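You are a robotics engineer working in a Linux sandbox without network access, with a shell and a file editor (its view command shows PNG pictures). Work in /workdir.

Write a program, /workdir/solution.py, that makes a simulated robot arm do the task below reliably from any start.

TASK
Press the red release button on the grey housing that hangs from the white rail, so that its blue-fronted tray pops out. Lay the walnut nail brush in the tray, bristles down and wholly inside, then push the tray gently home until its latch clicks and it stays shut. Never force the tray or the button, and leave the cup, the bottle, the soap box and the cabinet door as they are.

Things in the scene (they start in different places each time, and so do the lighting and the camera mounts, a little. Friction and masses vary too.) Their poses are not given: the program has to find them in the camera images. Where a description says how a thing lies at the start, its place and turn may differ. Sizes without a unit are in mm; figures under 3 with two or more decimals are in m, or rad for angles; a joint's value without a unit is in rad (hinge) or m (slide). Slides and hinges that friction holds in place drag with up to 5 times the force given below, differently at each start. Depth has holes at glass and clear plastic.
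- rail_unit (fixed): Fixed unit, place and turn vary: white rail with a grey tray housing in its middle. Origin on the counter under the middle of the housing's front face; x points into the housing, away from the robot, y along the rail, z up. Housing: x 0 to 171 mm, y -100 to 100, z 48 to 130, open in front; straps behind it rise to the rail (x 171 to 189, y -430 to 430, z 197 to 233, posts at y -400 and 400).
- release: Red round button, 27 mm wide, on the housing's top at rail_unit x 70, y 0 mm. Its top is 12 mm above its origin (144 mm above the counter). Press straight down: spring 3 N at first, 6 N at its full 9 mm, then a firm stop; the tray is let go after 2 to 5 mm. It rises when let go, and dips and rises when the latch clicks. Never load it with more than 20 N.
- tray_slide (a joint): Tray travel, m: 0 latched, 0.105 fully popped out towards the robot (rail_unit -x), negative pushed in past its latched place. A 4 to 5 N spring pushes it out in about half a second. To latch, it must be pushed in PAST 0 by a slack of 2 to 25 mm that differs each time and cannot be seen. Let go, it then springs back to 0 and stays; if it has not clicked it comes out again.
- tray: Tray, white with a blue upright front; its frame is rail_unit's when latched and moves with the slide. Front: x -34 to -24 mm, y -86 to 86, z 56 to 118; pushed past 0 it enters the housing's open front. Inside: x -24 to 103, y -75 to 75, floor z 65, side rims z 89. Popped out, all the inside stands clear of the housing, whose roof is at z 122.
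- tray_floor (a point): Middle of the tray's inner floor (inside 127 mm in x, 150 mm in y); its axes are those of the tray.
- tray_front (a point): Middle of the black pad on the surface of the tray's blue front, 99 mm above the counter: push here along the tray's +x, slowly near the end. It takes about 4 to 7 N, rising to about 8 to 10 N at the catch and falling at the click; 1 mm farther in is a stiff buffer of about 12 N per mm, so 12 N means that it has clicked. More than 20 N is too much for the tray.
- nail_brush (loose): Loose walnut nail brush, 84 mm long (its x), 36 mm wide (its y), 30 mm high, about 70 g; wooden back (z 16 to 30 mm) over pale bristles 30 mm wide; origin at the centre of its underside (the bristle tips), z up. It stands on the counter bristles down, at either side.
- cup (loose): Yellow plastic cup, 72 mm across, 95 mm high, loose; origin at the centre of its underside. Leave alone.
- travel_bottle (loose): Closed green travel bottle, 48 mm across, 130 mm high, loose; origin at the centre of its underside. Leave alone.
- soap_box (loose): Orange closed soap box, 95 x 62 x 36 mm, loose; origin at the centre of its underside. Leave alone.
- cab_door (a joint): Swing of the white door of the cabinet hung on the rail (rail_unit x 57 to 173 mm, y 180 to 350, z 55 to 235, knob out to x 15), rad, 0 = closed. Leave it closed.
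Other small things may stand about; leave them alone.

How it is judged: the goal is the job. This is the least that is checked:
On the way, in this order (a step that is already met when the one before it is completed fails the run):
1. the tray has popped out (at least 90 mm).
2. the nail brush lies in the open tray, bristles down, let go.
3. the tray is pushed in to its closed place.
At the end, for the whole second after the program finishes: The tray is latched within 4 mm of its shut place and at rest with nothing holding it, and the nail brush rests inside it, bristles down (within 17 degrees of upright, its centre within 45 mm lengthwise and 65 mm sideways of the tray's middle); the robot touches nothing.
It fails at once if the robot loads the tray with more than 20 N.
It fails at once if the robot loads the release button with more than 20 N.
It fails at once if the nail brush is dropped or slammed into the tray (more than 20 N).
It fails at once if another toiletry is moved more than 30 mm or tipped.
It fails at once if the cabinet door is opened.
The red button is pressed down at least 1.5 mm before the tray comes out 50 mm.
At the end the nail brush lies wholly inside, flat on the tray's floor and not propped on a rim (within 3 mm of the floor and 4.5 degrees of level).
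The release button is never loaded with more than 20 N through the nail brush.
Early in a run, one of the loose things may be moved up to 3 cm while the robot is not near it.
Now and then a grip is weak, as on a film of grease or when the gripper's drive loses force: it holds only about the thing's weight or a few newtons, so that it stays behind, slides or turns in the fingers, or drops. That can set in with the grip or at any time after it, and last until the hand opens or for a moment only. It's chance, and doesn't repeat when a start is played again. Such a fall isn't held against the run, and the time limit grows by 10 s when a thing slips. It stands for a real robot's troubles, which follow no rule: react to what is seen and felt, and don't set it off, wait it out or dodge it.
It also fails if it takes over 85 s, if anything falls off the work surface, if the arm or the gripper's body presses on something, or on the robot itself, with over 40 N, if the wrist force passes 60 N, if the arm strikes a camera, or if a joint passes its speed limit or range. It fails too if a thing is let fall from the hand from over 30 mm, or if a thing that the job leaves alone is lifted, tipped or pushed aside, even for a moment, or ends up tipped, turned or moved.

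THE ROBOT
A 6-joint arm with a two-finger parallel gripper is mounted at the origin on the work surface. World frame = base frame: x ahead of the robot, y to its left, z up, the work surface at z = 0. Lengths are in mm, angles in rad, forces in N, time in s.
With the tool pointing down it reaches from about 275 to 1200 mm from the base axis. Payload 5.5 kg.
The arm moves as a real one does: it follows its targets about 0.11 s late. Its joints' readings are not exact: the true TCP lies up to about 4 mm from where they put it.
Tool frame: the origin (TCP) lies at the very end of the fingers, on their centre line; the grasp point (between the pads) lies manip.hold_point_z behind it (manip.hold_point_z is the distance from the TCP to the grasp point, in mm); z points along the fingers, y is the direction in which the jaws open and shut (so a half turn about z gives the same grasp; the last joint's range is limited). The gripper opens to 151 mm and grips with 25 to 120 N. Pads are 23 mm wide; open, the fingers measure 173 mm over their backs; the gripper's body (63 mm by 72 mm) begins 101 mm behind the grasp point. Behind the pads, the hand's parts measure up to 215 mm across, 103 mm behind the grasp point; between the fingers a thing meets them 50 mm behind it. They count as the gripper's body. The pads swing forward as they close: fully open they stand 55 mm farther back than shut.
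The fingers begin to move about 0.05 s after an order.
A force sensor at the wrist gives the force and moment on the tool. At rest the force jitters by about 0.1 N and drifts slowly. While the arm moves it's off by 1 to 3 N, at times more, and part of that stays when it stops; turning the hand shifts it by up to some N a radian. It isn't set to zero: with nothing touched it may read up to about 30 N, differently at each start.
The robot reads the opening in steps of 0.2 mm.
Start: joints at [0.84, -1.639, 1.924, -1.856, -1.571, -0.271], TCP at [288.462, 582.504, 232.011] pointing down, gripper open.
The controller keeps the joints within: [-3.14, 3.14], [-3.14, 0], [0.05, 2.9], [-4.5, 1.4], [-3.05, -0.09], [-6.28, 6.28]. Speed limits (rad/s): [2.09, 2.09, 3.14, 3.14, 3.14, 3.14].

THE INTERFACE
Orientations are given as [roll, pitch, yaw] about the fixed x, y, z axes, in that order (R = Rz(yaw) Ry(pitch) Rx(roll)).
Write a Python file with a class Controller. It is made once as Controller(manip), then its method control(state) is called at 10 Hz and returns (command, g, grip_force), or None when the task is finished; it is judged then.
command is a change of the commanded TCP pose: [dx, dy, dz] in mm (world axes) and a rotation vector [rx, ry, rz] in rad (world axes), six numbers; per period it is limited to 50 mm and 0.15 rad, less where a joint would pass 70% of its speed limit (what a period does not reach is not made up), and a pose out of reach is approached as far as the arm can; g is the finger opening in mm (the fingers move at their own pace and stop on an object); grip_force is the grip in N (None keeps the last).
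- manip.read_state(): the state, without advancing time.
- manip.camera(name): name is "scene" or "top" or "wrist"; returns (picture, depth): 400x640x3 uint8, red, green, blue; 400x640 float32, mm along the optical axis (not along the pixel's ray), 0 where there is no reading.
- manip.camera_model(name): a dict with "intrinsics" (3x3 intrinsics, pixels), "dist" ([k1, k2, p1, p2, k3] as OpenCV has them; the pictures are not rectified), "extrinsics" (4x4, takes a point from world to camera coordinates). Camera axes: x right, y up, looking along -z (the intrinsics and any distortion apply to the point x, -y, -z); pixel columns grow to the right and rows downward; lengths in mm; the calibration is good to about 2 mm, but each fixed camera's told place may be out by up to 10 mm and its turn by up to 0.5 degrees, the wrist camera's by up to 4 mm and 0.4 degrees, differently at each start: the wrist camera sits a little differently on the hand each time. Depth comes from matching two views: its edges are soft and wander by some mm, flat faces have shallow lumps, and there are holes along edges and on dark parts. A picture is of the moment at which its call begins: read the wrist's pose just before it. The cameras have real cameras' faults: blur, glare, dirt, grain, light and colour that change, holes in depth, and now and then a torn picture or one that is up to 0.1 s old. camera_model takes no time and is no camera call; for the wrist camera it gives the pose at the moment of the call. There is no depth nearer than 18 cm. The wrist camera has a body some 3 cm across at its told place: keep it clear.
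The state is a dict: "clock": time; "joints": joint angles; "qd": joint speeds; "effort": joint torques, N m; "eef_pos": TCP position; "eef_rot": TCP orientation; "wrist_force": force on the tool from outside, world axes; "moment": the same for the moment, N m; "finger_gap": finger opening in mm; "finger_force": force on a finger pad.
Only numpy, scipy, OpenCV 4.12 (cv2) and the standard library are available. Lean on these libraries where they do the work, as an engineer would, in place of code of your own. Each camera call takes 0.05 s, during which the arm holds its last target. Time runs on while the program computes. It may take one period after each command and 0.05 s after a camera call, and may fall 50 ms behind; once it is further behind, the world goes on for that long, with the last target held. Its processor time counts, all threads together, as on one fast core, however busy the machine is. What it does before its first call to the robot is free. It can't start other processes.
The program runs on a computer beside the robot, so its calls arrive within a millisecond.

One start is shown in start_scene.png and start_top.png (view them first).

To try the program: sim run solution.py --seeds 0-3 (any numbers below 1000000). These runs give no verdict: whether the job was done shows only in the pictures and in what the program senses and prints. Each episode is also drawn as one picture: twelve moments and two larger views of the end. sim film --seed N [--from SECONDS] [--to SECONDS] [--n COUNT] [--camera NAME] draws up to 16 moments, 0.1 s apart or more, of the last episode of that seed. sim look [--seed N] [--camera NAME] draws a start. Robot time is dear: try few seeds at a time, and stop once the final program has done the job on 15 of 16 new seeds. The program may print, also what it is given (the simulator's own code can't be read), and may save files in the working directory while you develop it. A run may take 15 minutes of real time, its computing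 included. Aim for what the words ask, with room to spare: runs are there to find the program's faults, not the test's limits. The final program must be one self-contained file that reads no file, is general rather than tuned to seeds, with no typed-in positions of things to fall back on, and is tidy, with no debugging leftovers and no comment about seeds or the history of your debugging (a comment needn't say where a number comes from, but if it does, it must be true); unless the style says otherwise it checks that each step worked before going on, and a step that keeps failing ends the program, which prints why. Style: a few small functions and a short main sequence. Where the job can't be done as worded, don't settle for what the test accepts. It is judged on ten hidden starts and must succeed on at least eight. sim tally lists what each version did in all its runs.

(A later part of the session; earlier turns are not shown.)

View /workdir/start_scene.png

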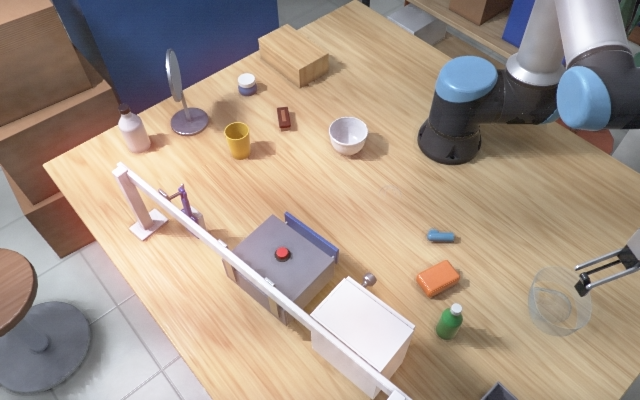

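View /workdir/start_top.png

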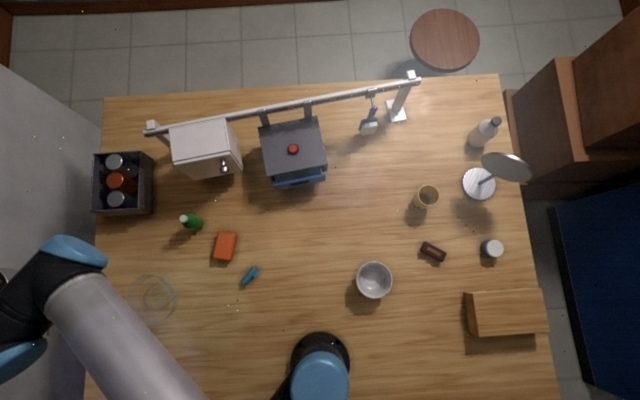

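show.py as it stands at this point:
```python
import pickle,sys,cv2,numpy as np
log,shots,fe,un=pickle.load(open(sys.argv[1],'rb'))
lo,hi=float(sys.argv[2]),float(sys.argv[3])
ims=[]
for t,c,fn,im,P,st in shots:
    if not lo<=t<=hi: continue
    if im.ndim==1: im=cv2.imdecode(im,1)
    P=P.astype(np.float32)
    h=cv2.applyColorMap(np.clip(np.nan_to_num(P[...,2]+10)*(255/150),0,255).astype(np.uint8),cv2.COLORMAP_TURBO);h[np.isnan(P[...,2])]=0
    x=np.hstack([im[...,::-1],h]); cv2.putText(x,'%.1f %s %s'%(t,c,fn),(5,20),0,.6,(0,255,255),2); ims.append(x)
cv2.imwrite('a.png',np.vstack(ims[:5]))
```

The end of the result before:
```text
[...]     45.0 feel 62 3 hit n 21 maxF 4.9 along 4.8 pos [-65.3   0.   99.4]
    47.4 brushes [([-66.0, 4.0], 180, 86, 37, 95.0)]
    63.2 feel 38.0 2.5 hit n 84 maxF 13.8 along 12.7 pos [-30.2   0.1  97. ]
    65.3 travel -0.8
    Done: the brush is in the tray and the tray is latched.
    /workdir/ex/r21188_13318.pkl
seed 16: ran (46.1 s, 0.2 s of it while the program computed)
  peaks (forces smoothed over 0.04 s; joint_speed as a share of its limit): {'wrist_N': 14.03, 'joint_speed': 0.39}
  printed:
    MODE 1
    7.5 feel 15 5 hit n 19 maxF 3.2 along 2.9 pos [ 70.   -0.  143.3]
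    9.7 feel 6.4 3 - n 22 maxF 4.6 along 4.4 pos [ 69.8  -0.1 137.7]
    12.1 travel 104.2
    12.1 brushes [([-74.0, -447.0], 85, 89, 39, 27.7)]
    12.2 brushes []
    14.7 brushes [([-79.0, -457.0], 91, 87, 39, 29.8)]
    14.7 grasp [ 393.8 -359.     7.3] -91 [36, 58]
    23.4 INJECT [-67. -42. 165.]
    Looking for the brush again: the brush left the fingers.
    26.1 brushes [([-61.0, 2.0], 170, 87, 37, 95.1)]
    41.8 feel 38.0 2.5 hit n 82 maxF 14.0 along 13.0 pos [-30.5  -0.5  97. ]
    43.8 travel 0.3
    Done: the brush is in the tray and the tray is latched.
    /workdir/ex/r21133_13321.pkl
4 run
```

```bash
cd /workdir; ls pics | tail -5; python3 show.py ex/r21188_13318.pkl 12.6 46; mv a.png a1.png; python3 show.py ex/r21188_13318.pkl 0 0.35; python3 - <<'E'
import pickle,numpy as np
np.set_printoptions(suppress=True,legacy='1.25')
log,shots,fe,un=pickle.load(open('/workdir/ex/r21188_13318.pkl','rb'))
z=fe[2][3]
for s in log:
    f=s['wrist_force']-z
    if 13<s['clock']<46 and np.linalg.norm(f)>3.5: print(round(s['clock'],1),f.round(1),s['finger_gap'].__round__(1),s['eef_pos'].round(1))
E
cp $(ls -t pics/*_15.png | head -1) f.png
```

View /workdir/a1.png

View /workdir/a.png

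```text
film_28_13.png
film_28_14.png
film_28_15.png
film_28_16.png
film_9_1.png
13.0 [ 2.1  0.8 -5.8] 0.0 [440.2 167.3 260. ]
13.1 [ 1.   1.2 -6.2] -0.0 [433.  192.4 260. ]
13.2 [ 2.   2.  -5.4] -0.0 [426.8 213.9 260. ]
13.3 [ 2.   2.  -5.7] -0.0 [422.4 228.6 260. ]
13.4 [ 1.5  2.2 -6.2] -0.0 [420.4 235.2 260. ]
13.5 [ 2.1  1.4 -6.4] 0.0 [420.  236.6 260. ]
13.6 [ 1.9  1.2 -6.4] 0.0 [420.  236.8 260. ]
13.9 [ 1.9  1.  -6.1] 6.5 [420.  236.8 260. ]
14.0 [ 1.7  1.3 -6.2] 22.2 [420.4 236.7 260. ]
14.1 [ 1.7  1.3 -5.6] 38.2 [421.3 236.6 260. ]
14.2 [ 2.2  1.  -6.3] 54.3 [422.8 236.4 260. ]
14.3 [ 1.8  0.5 -6.1] 58.1 [424.9 236.1 259.9]
14.4 [ 2.8  1.1 -6. ] 58.1 [427.5 235.7 260. ]
14.5 [ 1.1  0.9 -5.8] 58.1 [430.5 235.3 260. ]
14.6 [ 0.8  0.  -6.2] 58.1 [433.9 234.7 260. ]
14.7 [ 1.9  0.3 -6.4] 58.1 [437.5 234.2 260. ]
14.8 [ 1.4 -1.  -6.5] 58.1 [441.3 233.6 260. ]
14.9 [ 1.9 -0.2 -5.9] 58.1 [445.2 233.  260. ]
15.0 [ 2.5 -0.2 -6.1] 58.1 [449.  232.5 260. ]
15.1 [ 2.3  0.  -5.8] 58.1 [452.7 231.9 260. ]
15.2 [ 1.7  0.5 -6.3] 58.1 [456.1 231.4 260. ]
15.3 [ 1.1  0.3 -6.4] 58.1 [459.2 230.9 260. ]
15.4 [ 1.3  0.1 -6.1] 58.1 [461.9 230.6 260. ]
15.5 [ 1.1  0.4 -5.6] 58.1 [464.  230.2 260. ]
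15.6 [ 0.6 -0.  -6. ] 58.1 [465.6 230.  260. ]
15.7 [ 0.6  0.3 -6.4] 58.1 [466.6 229.8 260. ]
15.8 [ 0.9  0.2 -6.8] 58.1 [467.  229.8 260. ]
15.9 [ 0.7  0.2 -6.4] 58.1 [467.1 229.7 260. ]
16.0 [ 0.5 -0.3 -6.3] 58.1 [467.1 229.8 260. ]
16.1 [ 0.6  0.  -5.8] 58.1 [467.2 229.8 259.7]
16.2 [ 0.6  0.2 -5.3] 58.1 [467.3 229.8 257.4]
16.3 [ 1.4  0.5 -5.5] 58.1 [467.4 229.8 251.3]
16.4 [ 1.3  1.  -6. ] 58.1 [467.4 229.8 241.3]
16.5 [ 1.6  0.4 -6.1] 58.1 [467.5 229.8 227.6]
16.6 [ 0.6  0.9 -5.9] 58.1 [467.5 229.8 210.8]
16.7 [ 0.9 -0.  -5. ] 58.1 [467.5 229.8 191.3]
16.8 [ 0.2  0.2 -5.9] 58.1 [467.5 229.8 169.8]
16.9 [ 1.5 -0.1 -6.4] 58.1 [467.5 229.8 147.1]
17.0 [ 0.4 -0.5 -5.5] 58.1 [467.5 229.8 124. ]
17.1 [ 1.1  0.8 -6.1] 58.1 [467.4 229.8 101.2]
17.2 [ 0.7  0.9 -6.2] 58.1 [467.4 229.8  79.6]
17.3 [-0.5  0.3 -6.6] 58.1 [467.2 229.7  59.7]
17.4 [ 0.1  0.1 -6.7] 58.1 [467.1 229.7  42.4]
17.5 [ 0.3 -0.3 -6.8] 58.1 [467.  229.8  28.2]
17.6 [ 0.6 -0.4 -7.3] 58.1 [467.  229.7  17.6]
17.7 [ 0.4  0.4 -6.7] 58.1 [466.9 229.7  11. ]
17.8 [ 1.1  0.  -6.6] 58.1 [466.9 229.7   8.1]
17.9 [ 0.8  0.2 -6.2] 58.1 [467.  229.8   7.6]
18.0 [ 0.8  0.2 -5.9] 58.1 [467.1 229.8   7.6]
18.1 [ 1.   0.1 -6.2] 51.6 [467.1 229.8   7.6]
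18.2 [-3.8  0.7  4.6] 35.9 [467.2 229.7   7.6]
18.6 [ 1.2  0.4 -6.4] 34.4 [467.6 229.8   8.1]
18.7 [ 1.1  0.1 -7.5] 34.4 [467.  229.7   8.9]
18.8 [ 0.9  0.4 -7. ] 34.4 [466.9 229.8  11.5]
18.9 [ 0.8  0.6 -6.5] 36.3 [467.  229.8  14.9]
19.0 [ 0.9 -0.2 -5.9] 36.6 [467.2 229.8  17.9]
19.1 [ 0.7  0.2 -6.4] 36.6 [467.3 229.8  19.3]
19.2 [ 0.7  0.1 -6.3] 36.6 [467.2 229.7  19.6]
19.3 [ 0.8  0.1 -6.5] 36.6 [467.2 229.8  19.6]
19.9 [ 1.4  0.2 -6.1] 35.9 [467.2 229.7  19.6]
20.0 [ 1.   0.3 -6.1] 35.9 [467.2 229.8  19.4]
20.1 [ 0.9  0.2 -6.1] 35.9 [467.2 229.8  19. ]
20.2 [ 1.2  0.3 -6.1] 35.9 [467.2 229.8  18.8]
20.3 [ 1.   0.3 -5.7] 35.9 [467.3 229.8  18.5]
20.4 [ 0.9  0.4 -6. ] 35.9 [467.2 229.8  18.1]
20.5 [ 0.9  0.3 -6.2] 35.9 [467.2 229.8  17.8]
20.6 [ 0.9  0.1 -5.8] 35.9 [467.2 229.8  17.5]
20.7 [ 0.6 -0.2 -5.6] 35.9 [467.3 229.8  17.3]
20.8 [ 0.8 -0.1 -5.7] 35.9 [467.2 229.8  16.9]
20.9 [ 0.6  0.1 -5.7] 35.9 [467.3 229.8  16.6]
21.0 [ 0.5 -0.1 -5.8] 35.9 [467.3 229.8  16.3]
21.1 [ 0.8 -0.1 -5.8] 35.9 [467.3 229.8  16. ]
21.2 [ 0.3 -0.3 -5.7] 35.9 [467.3 229.8  15.7]
21.3 [ 0.4  0.  -5.8] 35.9 [467.3 229.8  15.4]
21.4 [ 0.5  0.1 -5.7] 35.9 [467.3 229.8  15.1]
21.5 [ 0.6 -0.1 -5.7] 35.9 [467.3 229.8  14.8]
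21.6 [ 0.7  0.  -5.7] 35.9 [467.3 229.8  14.5]
21.7 [ 0.7  0.  -5.8] 35.9 [467.3 229.8  14.2]
21.8 [ 0.4  0.2 -5.8] 35.9 [467.3 229.8  13.9]
21.9 [ 0.8  0.3 -6. ] 35.9 [467.4 229.8  13.7]
22.0 [ 0.3  0.4 -6. ] 35.9 [467.4 229.8  13.3]
22.1 [ 0.6  0.2 -5.9] 35.9 [467.3 229.8  13. ]
22.2 [ 0.5 -0.  -5.6] 35.9 [467.4 229.8  12.7]
22.3 [ 0.6 -0.1 -5.7] 35.9 [467.4 229.8  12.4]
22.4 [ 0.7 -0.  -5.6] 35.9 [467.4 229.8  12.1]
22.5 [ 0.7  0.1 -5.6] 35.9 [467.4 229.8  11.8]
22.6 [ 0.6  0.1 -5.5] 35.9 [467.4 229.8  11.5]
22.7 [ 0.6  0.1 -5.8] 35.9 [467.4 229.8  11.2]
22.8 [ 0.5  0.4 -6. ] 35.9 [467.4 229.8  10.9]
22.9 [ 0.3  0.2 -5.7] 35.9 [467.4 229.8  10.6]
23.0 [ 0.5  0.1 -5.4] 35.9 [467.4 229.8  10.3]
23.1 [ 0.4  0.3 -5.7] 35.9 [467.4 229.8  10. ]
23.2 [ 0.6  0.4 -5.7] 35.9 [467.4 229.8   9.7]
23.3 [ 0.5  0.4 -5.9] 35.9 [467.4 229.8   9.4]
23.4 [ 0.4  0.4 -5.9] 35.9 [467.5 229.9   9.1]
23.5 [ 0.5  0.5 -5.8] 35.9 [467.5 229.8   8.8]
23.6 [ 0.3  0.2 -5.8] 35.9 [467.4 229.8   8.5]
23.7 [ 0.4 -0.1 -5.6] 35.9 [467.5 229.9   8.2]
23.8 [ 0.4  0.1 -5.8] 35.9 [467.5 229.8   7.9]
23.9 [ 0.5  0.2 -5.9] 35.9 [467.5 229.9   7.6]
24.0 [ 0.7  0.2 -5.9] 35.9 [467.5 229.8   7.3]
24.1 [ 0.4  0.3 -5.9] 35.9 [467.5 229.8   7. ]
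24.2 [ 0.7  0.2 -5.8] 35.9 [467.5 229.9   6.7]
24.3 [ 0.4  0.2 -5.8] 35.9 [467.5 229.9   6.4]
24.4 [ 0.2  0.3 -5.8] 35.9 [467.5 229.9   6.1]
24.5 [ 0.4  0.3 -5.7] 35.9 [467.5 229.9   5.8]
24.6 [ 0.6  0.4 -5.7] 35.9 [467.5 229.9   5.5]
24.7 [ 0.5  0.4 -5.8] 35.9 [467.6 229.9   5.2]
24.8 [ 0.5  0.3 -6. ] 35.9 [467.6 229.9   4.9]
24.9 [ 0.6  0.3 -6. ] 35.9 [467.6 229.9   4.6]
25.0 [ 0.7  0.2 -5.7] 35.9 [467.5 229.9   4.3]
25.1 [ 0.7  0.4 -5.7] 35.9 [467.5 229.9   4. ]
25.2 [ 0.7  0.2 -6.1] 35.9 [467.6 229.9   3.7]
25.3 [ 0.7  0.4 -5.8] 35.9 [467.6 229.9   3.4]
25.4 [ 0.5  0.2 -5.9] 35.9 [467.6 229.9   3.1]
25.5 [ 0.7  0.3 -5.7] 35.9 [467.6 229.9   2.8]
25.6 [ 0.7  0.2 -5.7] 35.9 [467.6 229.9   2.5]
25.7 [ 0.6  0.3 -5.7] 35.9 [467.6 229.9   2.2]
25.8 [ 0.6  0.2 -5.8] 35.9 [467.6 229.9   1.9]
25.9 [ 0.5  0.2 -5.9] 35.9 [467.7 229.9   1.6]
26.0 [ 0.4  0.4 -5.9] 35.9 [467.7 229.9   1.3]
26.1 [ 0.6  0.1 -5.7] 35.9 [467.7 229.9   1. ]
26.2 [ 0.6  0.3 -5.9] 35.9 [467.7 230.    0.7]
26.3 [ 0.5  0.4 -5.8] 35.9 [467.7 229.9   0.4]
26.4 [ 0.5  0.4 -5.9] 35.9 [467.7 229.9   0.1]
26.5 [ 0.6  0.1 -5.8] 35.9 [467.7 229.9  -0.2]
26.6 [ 0.7  0.2 -5.5] 35.9 [467.7 230.   -0.5]
26.7 [ 0.5  0.2 -5.6] 35.9 [467.7 230.   -0.8]
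26.8 [ 0.7  0.2 -5.6] 35.9 [467.7 230.   -1.1]
26.9 [ 0.9  0.2 -5.5] 35.9 [467.8 230.   -1.4]
27.0 [ 0.9  0.2 -5.8] 35.9 [467.8 230.   -1.7]
27.1 [ 0.6  0.2 -5.8] 35.9 [467.8 230.   -2. ]
27.2 [ 0.8  0.1 -5.4] 35.9 [467.8 229.9  -2.3]
27.5 [-0.1  0.1  4.4] 36.1 [468.5 230.   -2.7]
27.6 [0.7 0.1 4.2] 36.6 [468.7 230.1  -2.7]
27.7 [ 0.4  0.1 -6. ] 41.3 [468.3 230.   -2.8]
27.8 [ 1.   0.3 -6.1] 56.9 [467.9 230.   -3.2]
27.9 [ 0.9  0.4 -6.3] 58.1 [467.8 230.   -3.2]
28.0 [ 0.9  0.3 -6.3] 58.1 [467.8 230.   -3.2]
28.1 [ 0.6  0.3 -6.7] 58.1 [467.7 229.9  -2.6]
28.2 [ 0.5  0.  -7.8] 58.1 [467.5 229.9   1.5]
28.3 [ 1.   1.1 -7.5] 58.1 [467.5 229.9  12.1]
28.4 [ 1.9 -0.2 -7.7] 58.1 [467.7 229.9  29.3]
28.5 [ 2.4 -1.3 -7.9] 58.1 [467.9 230.   52.3]
28.6 [ 0.8  0.9 -6.6] 58.1 [468.1 230.   79.8]
28.7 [-0.6  1.5 -6. ] 58.1 [468.3 230.  110.1]
28.8 [ 0.7 -0.1 -5.3] 58.1 [468.4 230.1 141.5]
28.9 [ 0.5  1.4 -5.4] 58.1 [468.5 230.1 172.1]
29.0 [ 1.2  0.1 -6.2] 58.1 [468.5 230.1 200.2]
29.1 [-0.1 -0.1 -4.8] 58.1 [468.4 230.  224.1]
29.2 [ 0.8 -0.7 -4.8] 58.1 [468.3 230.  242.4]
29.3 [ 0.2 -0.1 -5.2] 58.1 [468.3 230.  254.1]
29.4 [ 0.8  0.2 -5.8] 58.1 [468.1 230.  259. ]
29.5 [ 0.9  0.1 -6.2] 58.1 [468. 230. 260.]
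29.6 [ 0.9  0.2 -6.4] 58.1 [467.9 230.  260. ]
29.7 [ 0.9 -0.1 -6.2] 58.1 [467.8 230.  260. ]
29.8 [ 0.9 -0.2 -6.5] 58.1 [467.5 230.  260. ]
29.9 [ 1.2  0.  -6. ] 58.1 [466.7 230.1 260. ]
30.0 [ 0.6  0.7 -6.3] 58.1 [465.5 230.3 260. ]
30.1 [ 1.6 -0.  -6.3] 58.1 [463.7 230.5 260. ]
30.2 [ 1.4 -0.1 -5.7] 58.1 [461.5 230.9 260. ]
30.3 [ 0.7 -0.1 -5.8] 58.1 [459.  231.2 260. ]
30.4 [ 1.5  0.1 -6.1] 58.1 [456.2 231.6 260. ]
30.5 [ 1.8  0.3 -7. ] 58.1 [453.1 232.1 260. ]
30.6 [ 1.3 -0.4 -6.5] 58.1 [449.9 232.5 260. ]
30.7 [ 1.8 -0.3 -5.6] 58.1 [446.7 233.  260. ]
30.8 [ 1.4  0.7 -6.2] 58.1 [443.5 233.4 260. ]
30.9 [ 1.9  0.4 -5.9] 58.1 [440.4 233.9 260. ]
31.0 [ 1.7 -0.  -5.5] 58.1 [437.5 234.3 260. ]
31.1 [ 1.9  1.7 -5.9] 58.1 [434.9 234.6 260. ]
31.2 [ 1.1  1.4 -5.8] 58.1 [432.7 235.  260. ]
31.3 [ 1.9  1.3 -6.1] 58.1 [430.9 235.2 260. ]
31.4 [ 2.1  0.9 -5.5] 58.1 [429.5 235.4 260. ]
31.5 [ 2.   1.2 -6.1] 58.1 [428.6 235.5 260. ]
31.6 [ 2.   1.  -5.8] 58.1 [428.3 235.6 260. ]
31.7 [ 1.8  1.2 -6.1] 58.1 [428.2 235.6 260. ]
31.8 [ 1.8  1.1 -5.9] 58.1 [428.2 235.5 260. ]
32.0 [ 1.8  1.  -6.1] 58.1 [428.3 235.6 260. ]
32.1 [ 2.   1.4 -5.7] 58.1 [428.6 235.5 260. ]
32.2 [ 2.1  0.6 -5.7] 58.1 [429.1 235.4 260. ]
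32.3 [ 2.   1.1 -6.1] 58.1 [430.1 235.3 260. ]
32.4 [ 2.1  0.9 -6.6] 58.1 [431.5 235.1 260. ]
32.5 [ 2.6  1.1 -5.5] 58.1 [433.3 234.9 260. ]
32.6 [ 2.1  1.  -5.7] 58.1 [435.3 234.7 260. ]
32.7 [ 1.6  1.2 -6.5] 58.1 [437.6 234.3 260. ]
32.8 [ 1.5  1.8 -5.1] 58.1 [440.2 234.  260. ]
32.9 [ 1.1  1.7 -5.9] 58.1 [442.8 233.7 260. ]
33.0 [ 2.6  2.1 -5.4] 58.1 [445.7 233.3 260. ]
33.1 [ 0.9  1.6 -5.8] 58.1 [448.5 232.9 260. ]
33.2 [ 1.6  2.7 -5.4] 58.1 [451.3 232.5 260. ]
33.3 [ 1.   1.  -6.2] 58.1 [454.  232.2 260. ]
33.4 [ 1.2  2.8 -5.2] 58.1 [456.6 231.9 260. ]
33.5 [ 1.8  1.8 -5.9] 58.1 [459.  231.6 260. ]
33.6 [ 1.   1.8 -5.9] 58.1 [461.  231.3 260. ]
33.7 [ 1.   1.8 -6.1] 58.1 [462.8 231.  260. ]
33.8 [ 0.6  2.1 -6.6] 58.1 [464.3 230.8 260. ]
33.9 [ 1.3  2.  -6.4] 58.1 [465.3 230.7 260. ]
34.0 [ 0.4  2.1 -6.3] 58.1 [466.  230.6 260. ]
34.1 [ 0.7  1.6 -6.1] 58.1 [466.3 230.6 260. ]
34.2 [ 0.8  2.1 -6.2] 58.1 [466.3 230.6 260. ]
34.3 [ 0.7  2.2 -5.8] 58.1 [466.3 230.6 260. ]
34.4 [ 0.8  2.  -5.6] 58.1 [466.4 230.6 259.7]
34.5 [ 0.4  2.2 -5.3] 58.1 [466.5 230.6 257.4]
34.6 [ 0.9  2.1 -4.8] 58.1 [466.6 230.6 251.4]
34.7 [ 0.5  1.1 -5. ] 58.1 [466.6 230.6 241.2]
34.8 [ 1.5  2.1 -5.3] 58.1 [466.7 230.6 227.6]
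34.9 [ 1.1  2.9 -5.4] 58.1 [466.7 230.6 210.8]
35.0 [ 0.9  2.6 -6. ] 58.1 [466.7 230.6 191.3]
35.1 [ 0.8  1.5 -5.7] 58.1 [466.8 230.6 169.9]
35.2 [ 0.1  2.  -6.4] 58.1 [466.7 230.6 147.2]
35.3 [ 0.5  1.6 -6.5] 58.1 [466.7 230.6 124. ]
35.4 [ 1.1  2.7 -6.8] 58.1 [466.7 230.6 101.3]
35.5 [ 1.   2.5 -7.2] 58.1 [466.6 230.6  79.6]
35.6 [ 1.1  2.9 -6.9] 58.1 [466.5 230.6  59.7]
35.7 [ 0.8  2.1 -7.3] 58.1 [466.3 230.5  42.4]
35.8 [ 0.5  2.  -7.2] 58.1 [466.2 230.5  28.3]
35.9 [ 0.9  2.4 -7. ] 58.1 [466.2 230.5  17.7]
36.0 [ 1.   2.3 -6.3] 58.1 [466.1 230.5  11.1]
36.1 [ 1.   2.4 -6.4] 58.1 [466.1 230.5   8.3]
36.2 [ 1.   2.4 -6.1] 58.1 [466.3 230.6   7.7]
36.3 [ 0.9  2.2 -5.8] 58.1 [466.3 230.6   7.6]
36.4 [ 0.7  2.2 -5.7] 51.6 [466.4 230.6   7.7]
36.5 [-0.6  1.7  3.1] 35.9 [466.5 230.6   7.8]
37.0 [ 1.1  2.  -6.3] 34.4 [466.7 230.6   8.2]
37.1 [ 0.8  2.2 -7.4] 34.4 [466.2 230.5   9. ]
37.2 [ 0.7  2.5 -7.1] 34.4 [466.2 230.6  11.7]
37.3 [ 1.1  1.9 -7.5] 34.4 [466.2 230.6  15. ]
37.4 [ 1.3  2.4 -6.7] 34.4 [466.3 230.6  17.9]
37.5 [ 1.2  2.1 -7. ] 34.4 [466.3 230.6  19.3]
37.6 [ 1.1  2.3 -7.2] 34.4 [466.3 230.6  19.6]
37.7 [ 1.2  1.9 -7.2] 34.4 [466.3 230.6  19.6]
37.9 [ 1.2  2.3 -7.9] 34.4 [466.1 230.5  20.4]
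38.0 [ 1.1  1.4 -9.3] 34.4 [465.8 230.5  26.3]
38.1 [  2.4   0.6 -20.8] 34.2 [465.7 230.5  40.7]
38.2 [  1.7   4.6 -18.9] 34.2 [465.2 230.6  62.3]
38.3 [ 1.3  3.7 -7.5] 34.2 [466.4 230.8  89.7]
38.4 [ 0.8  2.2 -7.6] 34.2 [466.8 230.8 117.1]
38.5 [ 1.1  2.  -5.7] 34.2 [467.  230.7 140.5]
38.6 [ 1.6  2.5 -5. ] 34.2 [467.  230.7 156.5]
38.7 [ 0.5  1.9 -5.5] 34.2 [466.8 230.6 163.5]
38.8 [ 1.  2. -7.] 34.2 [466.5 230.6 164.9]
38.9 [ 1.   2.4 -7.4] 34.2 [466.3 230.6 164.9]
39.0 [ 0.9  2.4 -7.1] 34.2 [466.3 230.4 164.9]
39.1 [ 1.1  2.7 -6.5] 34.2 [466.5 229.6 164.9]
39.2 [ 0.9  2.6 -7.4] 34.2 [467.  227.4 164.9]
39.3 [ 1.3  3.  -7.9] 34.2 [467.9 223.9 164.9]
39.4 [ 1.2  2.8 -6.9] 34.2 [469.  219.  164.9]
39.5 [ 1.   2.  -6.6] 34.2 [470.5 212.9 164.8]
39.6 [ 2.   3.  -8.1] 34.2 [472.2 205.6 164.9]
39.7 [ 0.5  2.4 -6.9] 34.2 [474.1 197.4 164.8]
39.8 [ 1.1  2.3 -6.3] 34.2 [476.3 188.4 164.8]
39.9 [-0.2  2.2 -7.3] 34.2 [478.5 178.9 164.8]
40.0 [ 2.   2.7 -7.5] 34.2 [480.8 169.  164.7]
40.1 [ 1.5  2.1 -7.1] 34.2 [483.2 159.  164.7]
40.2 [ 1.4  2.7 -7.5] 34.2 [485.5 149.1 164.7]
40.3 [ 1.5  1.7 -6.8] 34.2 [487.8 139.5 164.6]
40.4 [ 2.3  1.4 -7.1] 34.2 [489.9 130.5 164.6]
40.5 [ 2.1  1.4 -7.5] 34.2 [491.9 122.1 164.6]
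40.6 [ 2.4  1.2 -7.5] 34.2 [493.6 114.7 164.6]
40.7 [ 1.9  1.7 -7.4] 34.2 [495.1 108.4 164.5]
40.8 [ 1.9  1.  -6.9] 34.2 [496.3 103.3 164.5]
40.9 [ 2.4  1.4 -6.7] 34.2 [497.2  99.5 164.5]
41.0 [ 2.4  1.2 -7.2] 34.2 [497.7  97.2 164.5]
41.1 [ 2.   0.9 -7.1] 34.2 [498.   96.2 164.5]
41.2 [ 2.  1. -7.] 34.2 [498.   96.  164.5]
41.3 [ 1.9  1.2 -6.9] 34.2 [498.   95.9 164.5]
41.4 [ 2.1  1.4 -6.8] 34.2 [498.1  95.9 164.2]
41.5 [ 2.   1.4 -6.1] 34.2 [498.2  95.9 161.8]
41.6 [ 2.   1.7 -5.9] 34.2 [498.3  95.9 155.7]
41.7 [ 2.2  1.6 -6.7] 34.2 [498.2  95.9 146.5]
41.8 [ 1.6 -0.  -6.9] 34.2 [498.2  95.9 135.4]
41.9 [ 1.9  0.9 -6.8] 34.2 [498.1  95.9 124.2]
42.0 [ 1.7  0.9 -7.9] 34.2 [498.   96.  114.7]
42.1 [ 1.6  1.3 -7.8] 34.2 [497.8  96.  108.1]
42.2 [ 1.9  1.  -7.1] 34.2 [497.8  96.  105.2]
42.3 [ 1.9  0.9 -7.1] 34.2 [497.9  95.9 104.6]
42.4 [ 2.   1.  -6.7] 34.2 [498.   95.9 104.6]
42.7 [ 2.   1.1 -6.8] 34.2 [498.   95.9 104.6]
42.8 [ 2.2  0.9 -6.8] 34.2 [498.   95.9 104.6]
42.9 [ 1.9  0.9 -6.9] 34.2 [498.   95.9 104.6]
43.0 [ 2.   1.1 -6.8] 34.2 [498.   95.9 104.5]
43.1 [ 2.   1.1 -6.8] 34.2 [498.   95.9 104.3]
43.2 [ 2.3  0.8 -6.9] 34.2 [498.1  95.9 104. ]
43.3 [ 1.8  0.9 -6.9] 34.2 [498.   96.  103.7]
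43.4 [ 1.8  0.8 -7. ] 34.2 [498.1  95.9 103.4]
43.5 [ 1.9  0.8 -6.5] 34.2 [498.   95.9 103.2]
43.6 [ 2.1  0.7 -6.8] 34.2 [498.   95.9 102.8]
43.7 [ 1.8  1.2 -7. ] 34.2 [498.   95.9 102.5]
43.8 [ 2.2  1.1 -6.8] 34.2 [498.   95.9 102.2]
43.9 [ 1.8  1.1 -6.8] 34.2 [498.   95.9 101.9]
44.0 [ 2.1  1.1 -7.2] 34.2 [498.   95.9 101.6]
44.1 [ 2.2  1.  -7.3] 34.2 [498.   95.9 101.4]
44.2 [ 1.9  1.3 -7. ] 34.2 [498.   95.9 101. ]
44.3 [ 2.1  1.2 -7. ] 34.2 [498.   95.9 100.7]
44.4 [ 2.1  1.  -6.8] 34.2 [498.   96.  100.4]
44.5 [ 1.9  1.3 -6.8] 34.2 [498.   96.  100.1]
44.6 [ 1.9  1.1 -6.9] 34.2 [498.   96.   99.8]
44.7 [ 2.1  0.9 -6.3] 34.2 [498.   95.9  99.5]
44.8 [ 2.   1.1 -4.9] 34.2 [498.1  95.9  99.3]
44.9 [ 1.8  1.2 -3. ] 34.2 [498.2  95.9  99.1]
45.1 [ 2.   0.8 -6.1] 40.4 [498.2  95.9  99. ]
45.2 [ 2.1  1.  -5.8] 56.4 [498.1  95.9  99. ]
45.3 [ 2.   1.1 -6.3] 58.1 [498.1  95.9  99. ]
45.4 [ 2.2  0.9 -6.2] 58.1 [498.1  95.9  99. ]
45.5 [ 1.8  0.7 -6.5] 58.1 [497.9  96.   99.7]
45.6 [ 1.7  1.5 -8.1] 58.1 [497.7  96.  104.9]
45.7 [ 2.8  1.3 -8.2] 58.1 [497.8  96.  117.9]
45.8 [ 2.9  0.9 -8.1] 58.1 [498.   96.  138.3]
45.9 [ 2.   0.4 -5.9] 58.1 [498.3  95.9 163.6]
46.0 [ 2.   1.6 -6.7] 58.1 [498.5  95.9 190.9]
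```

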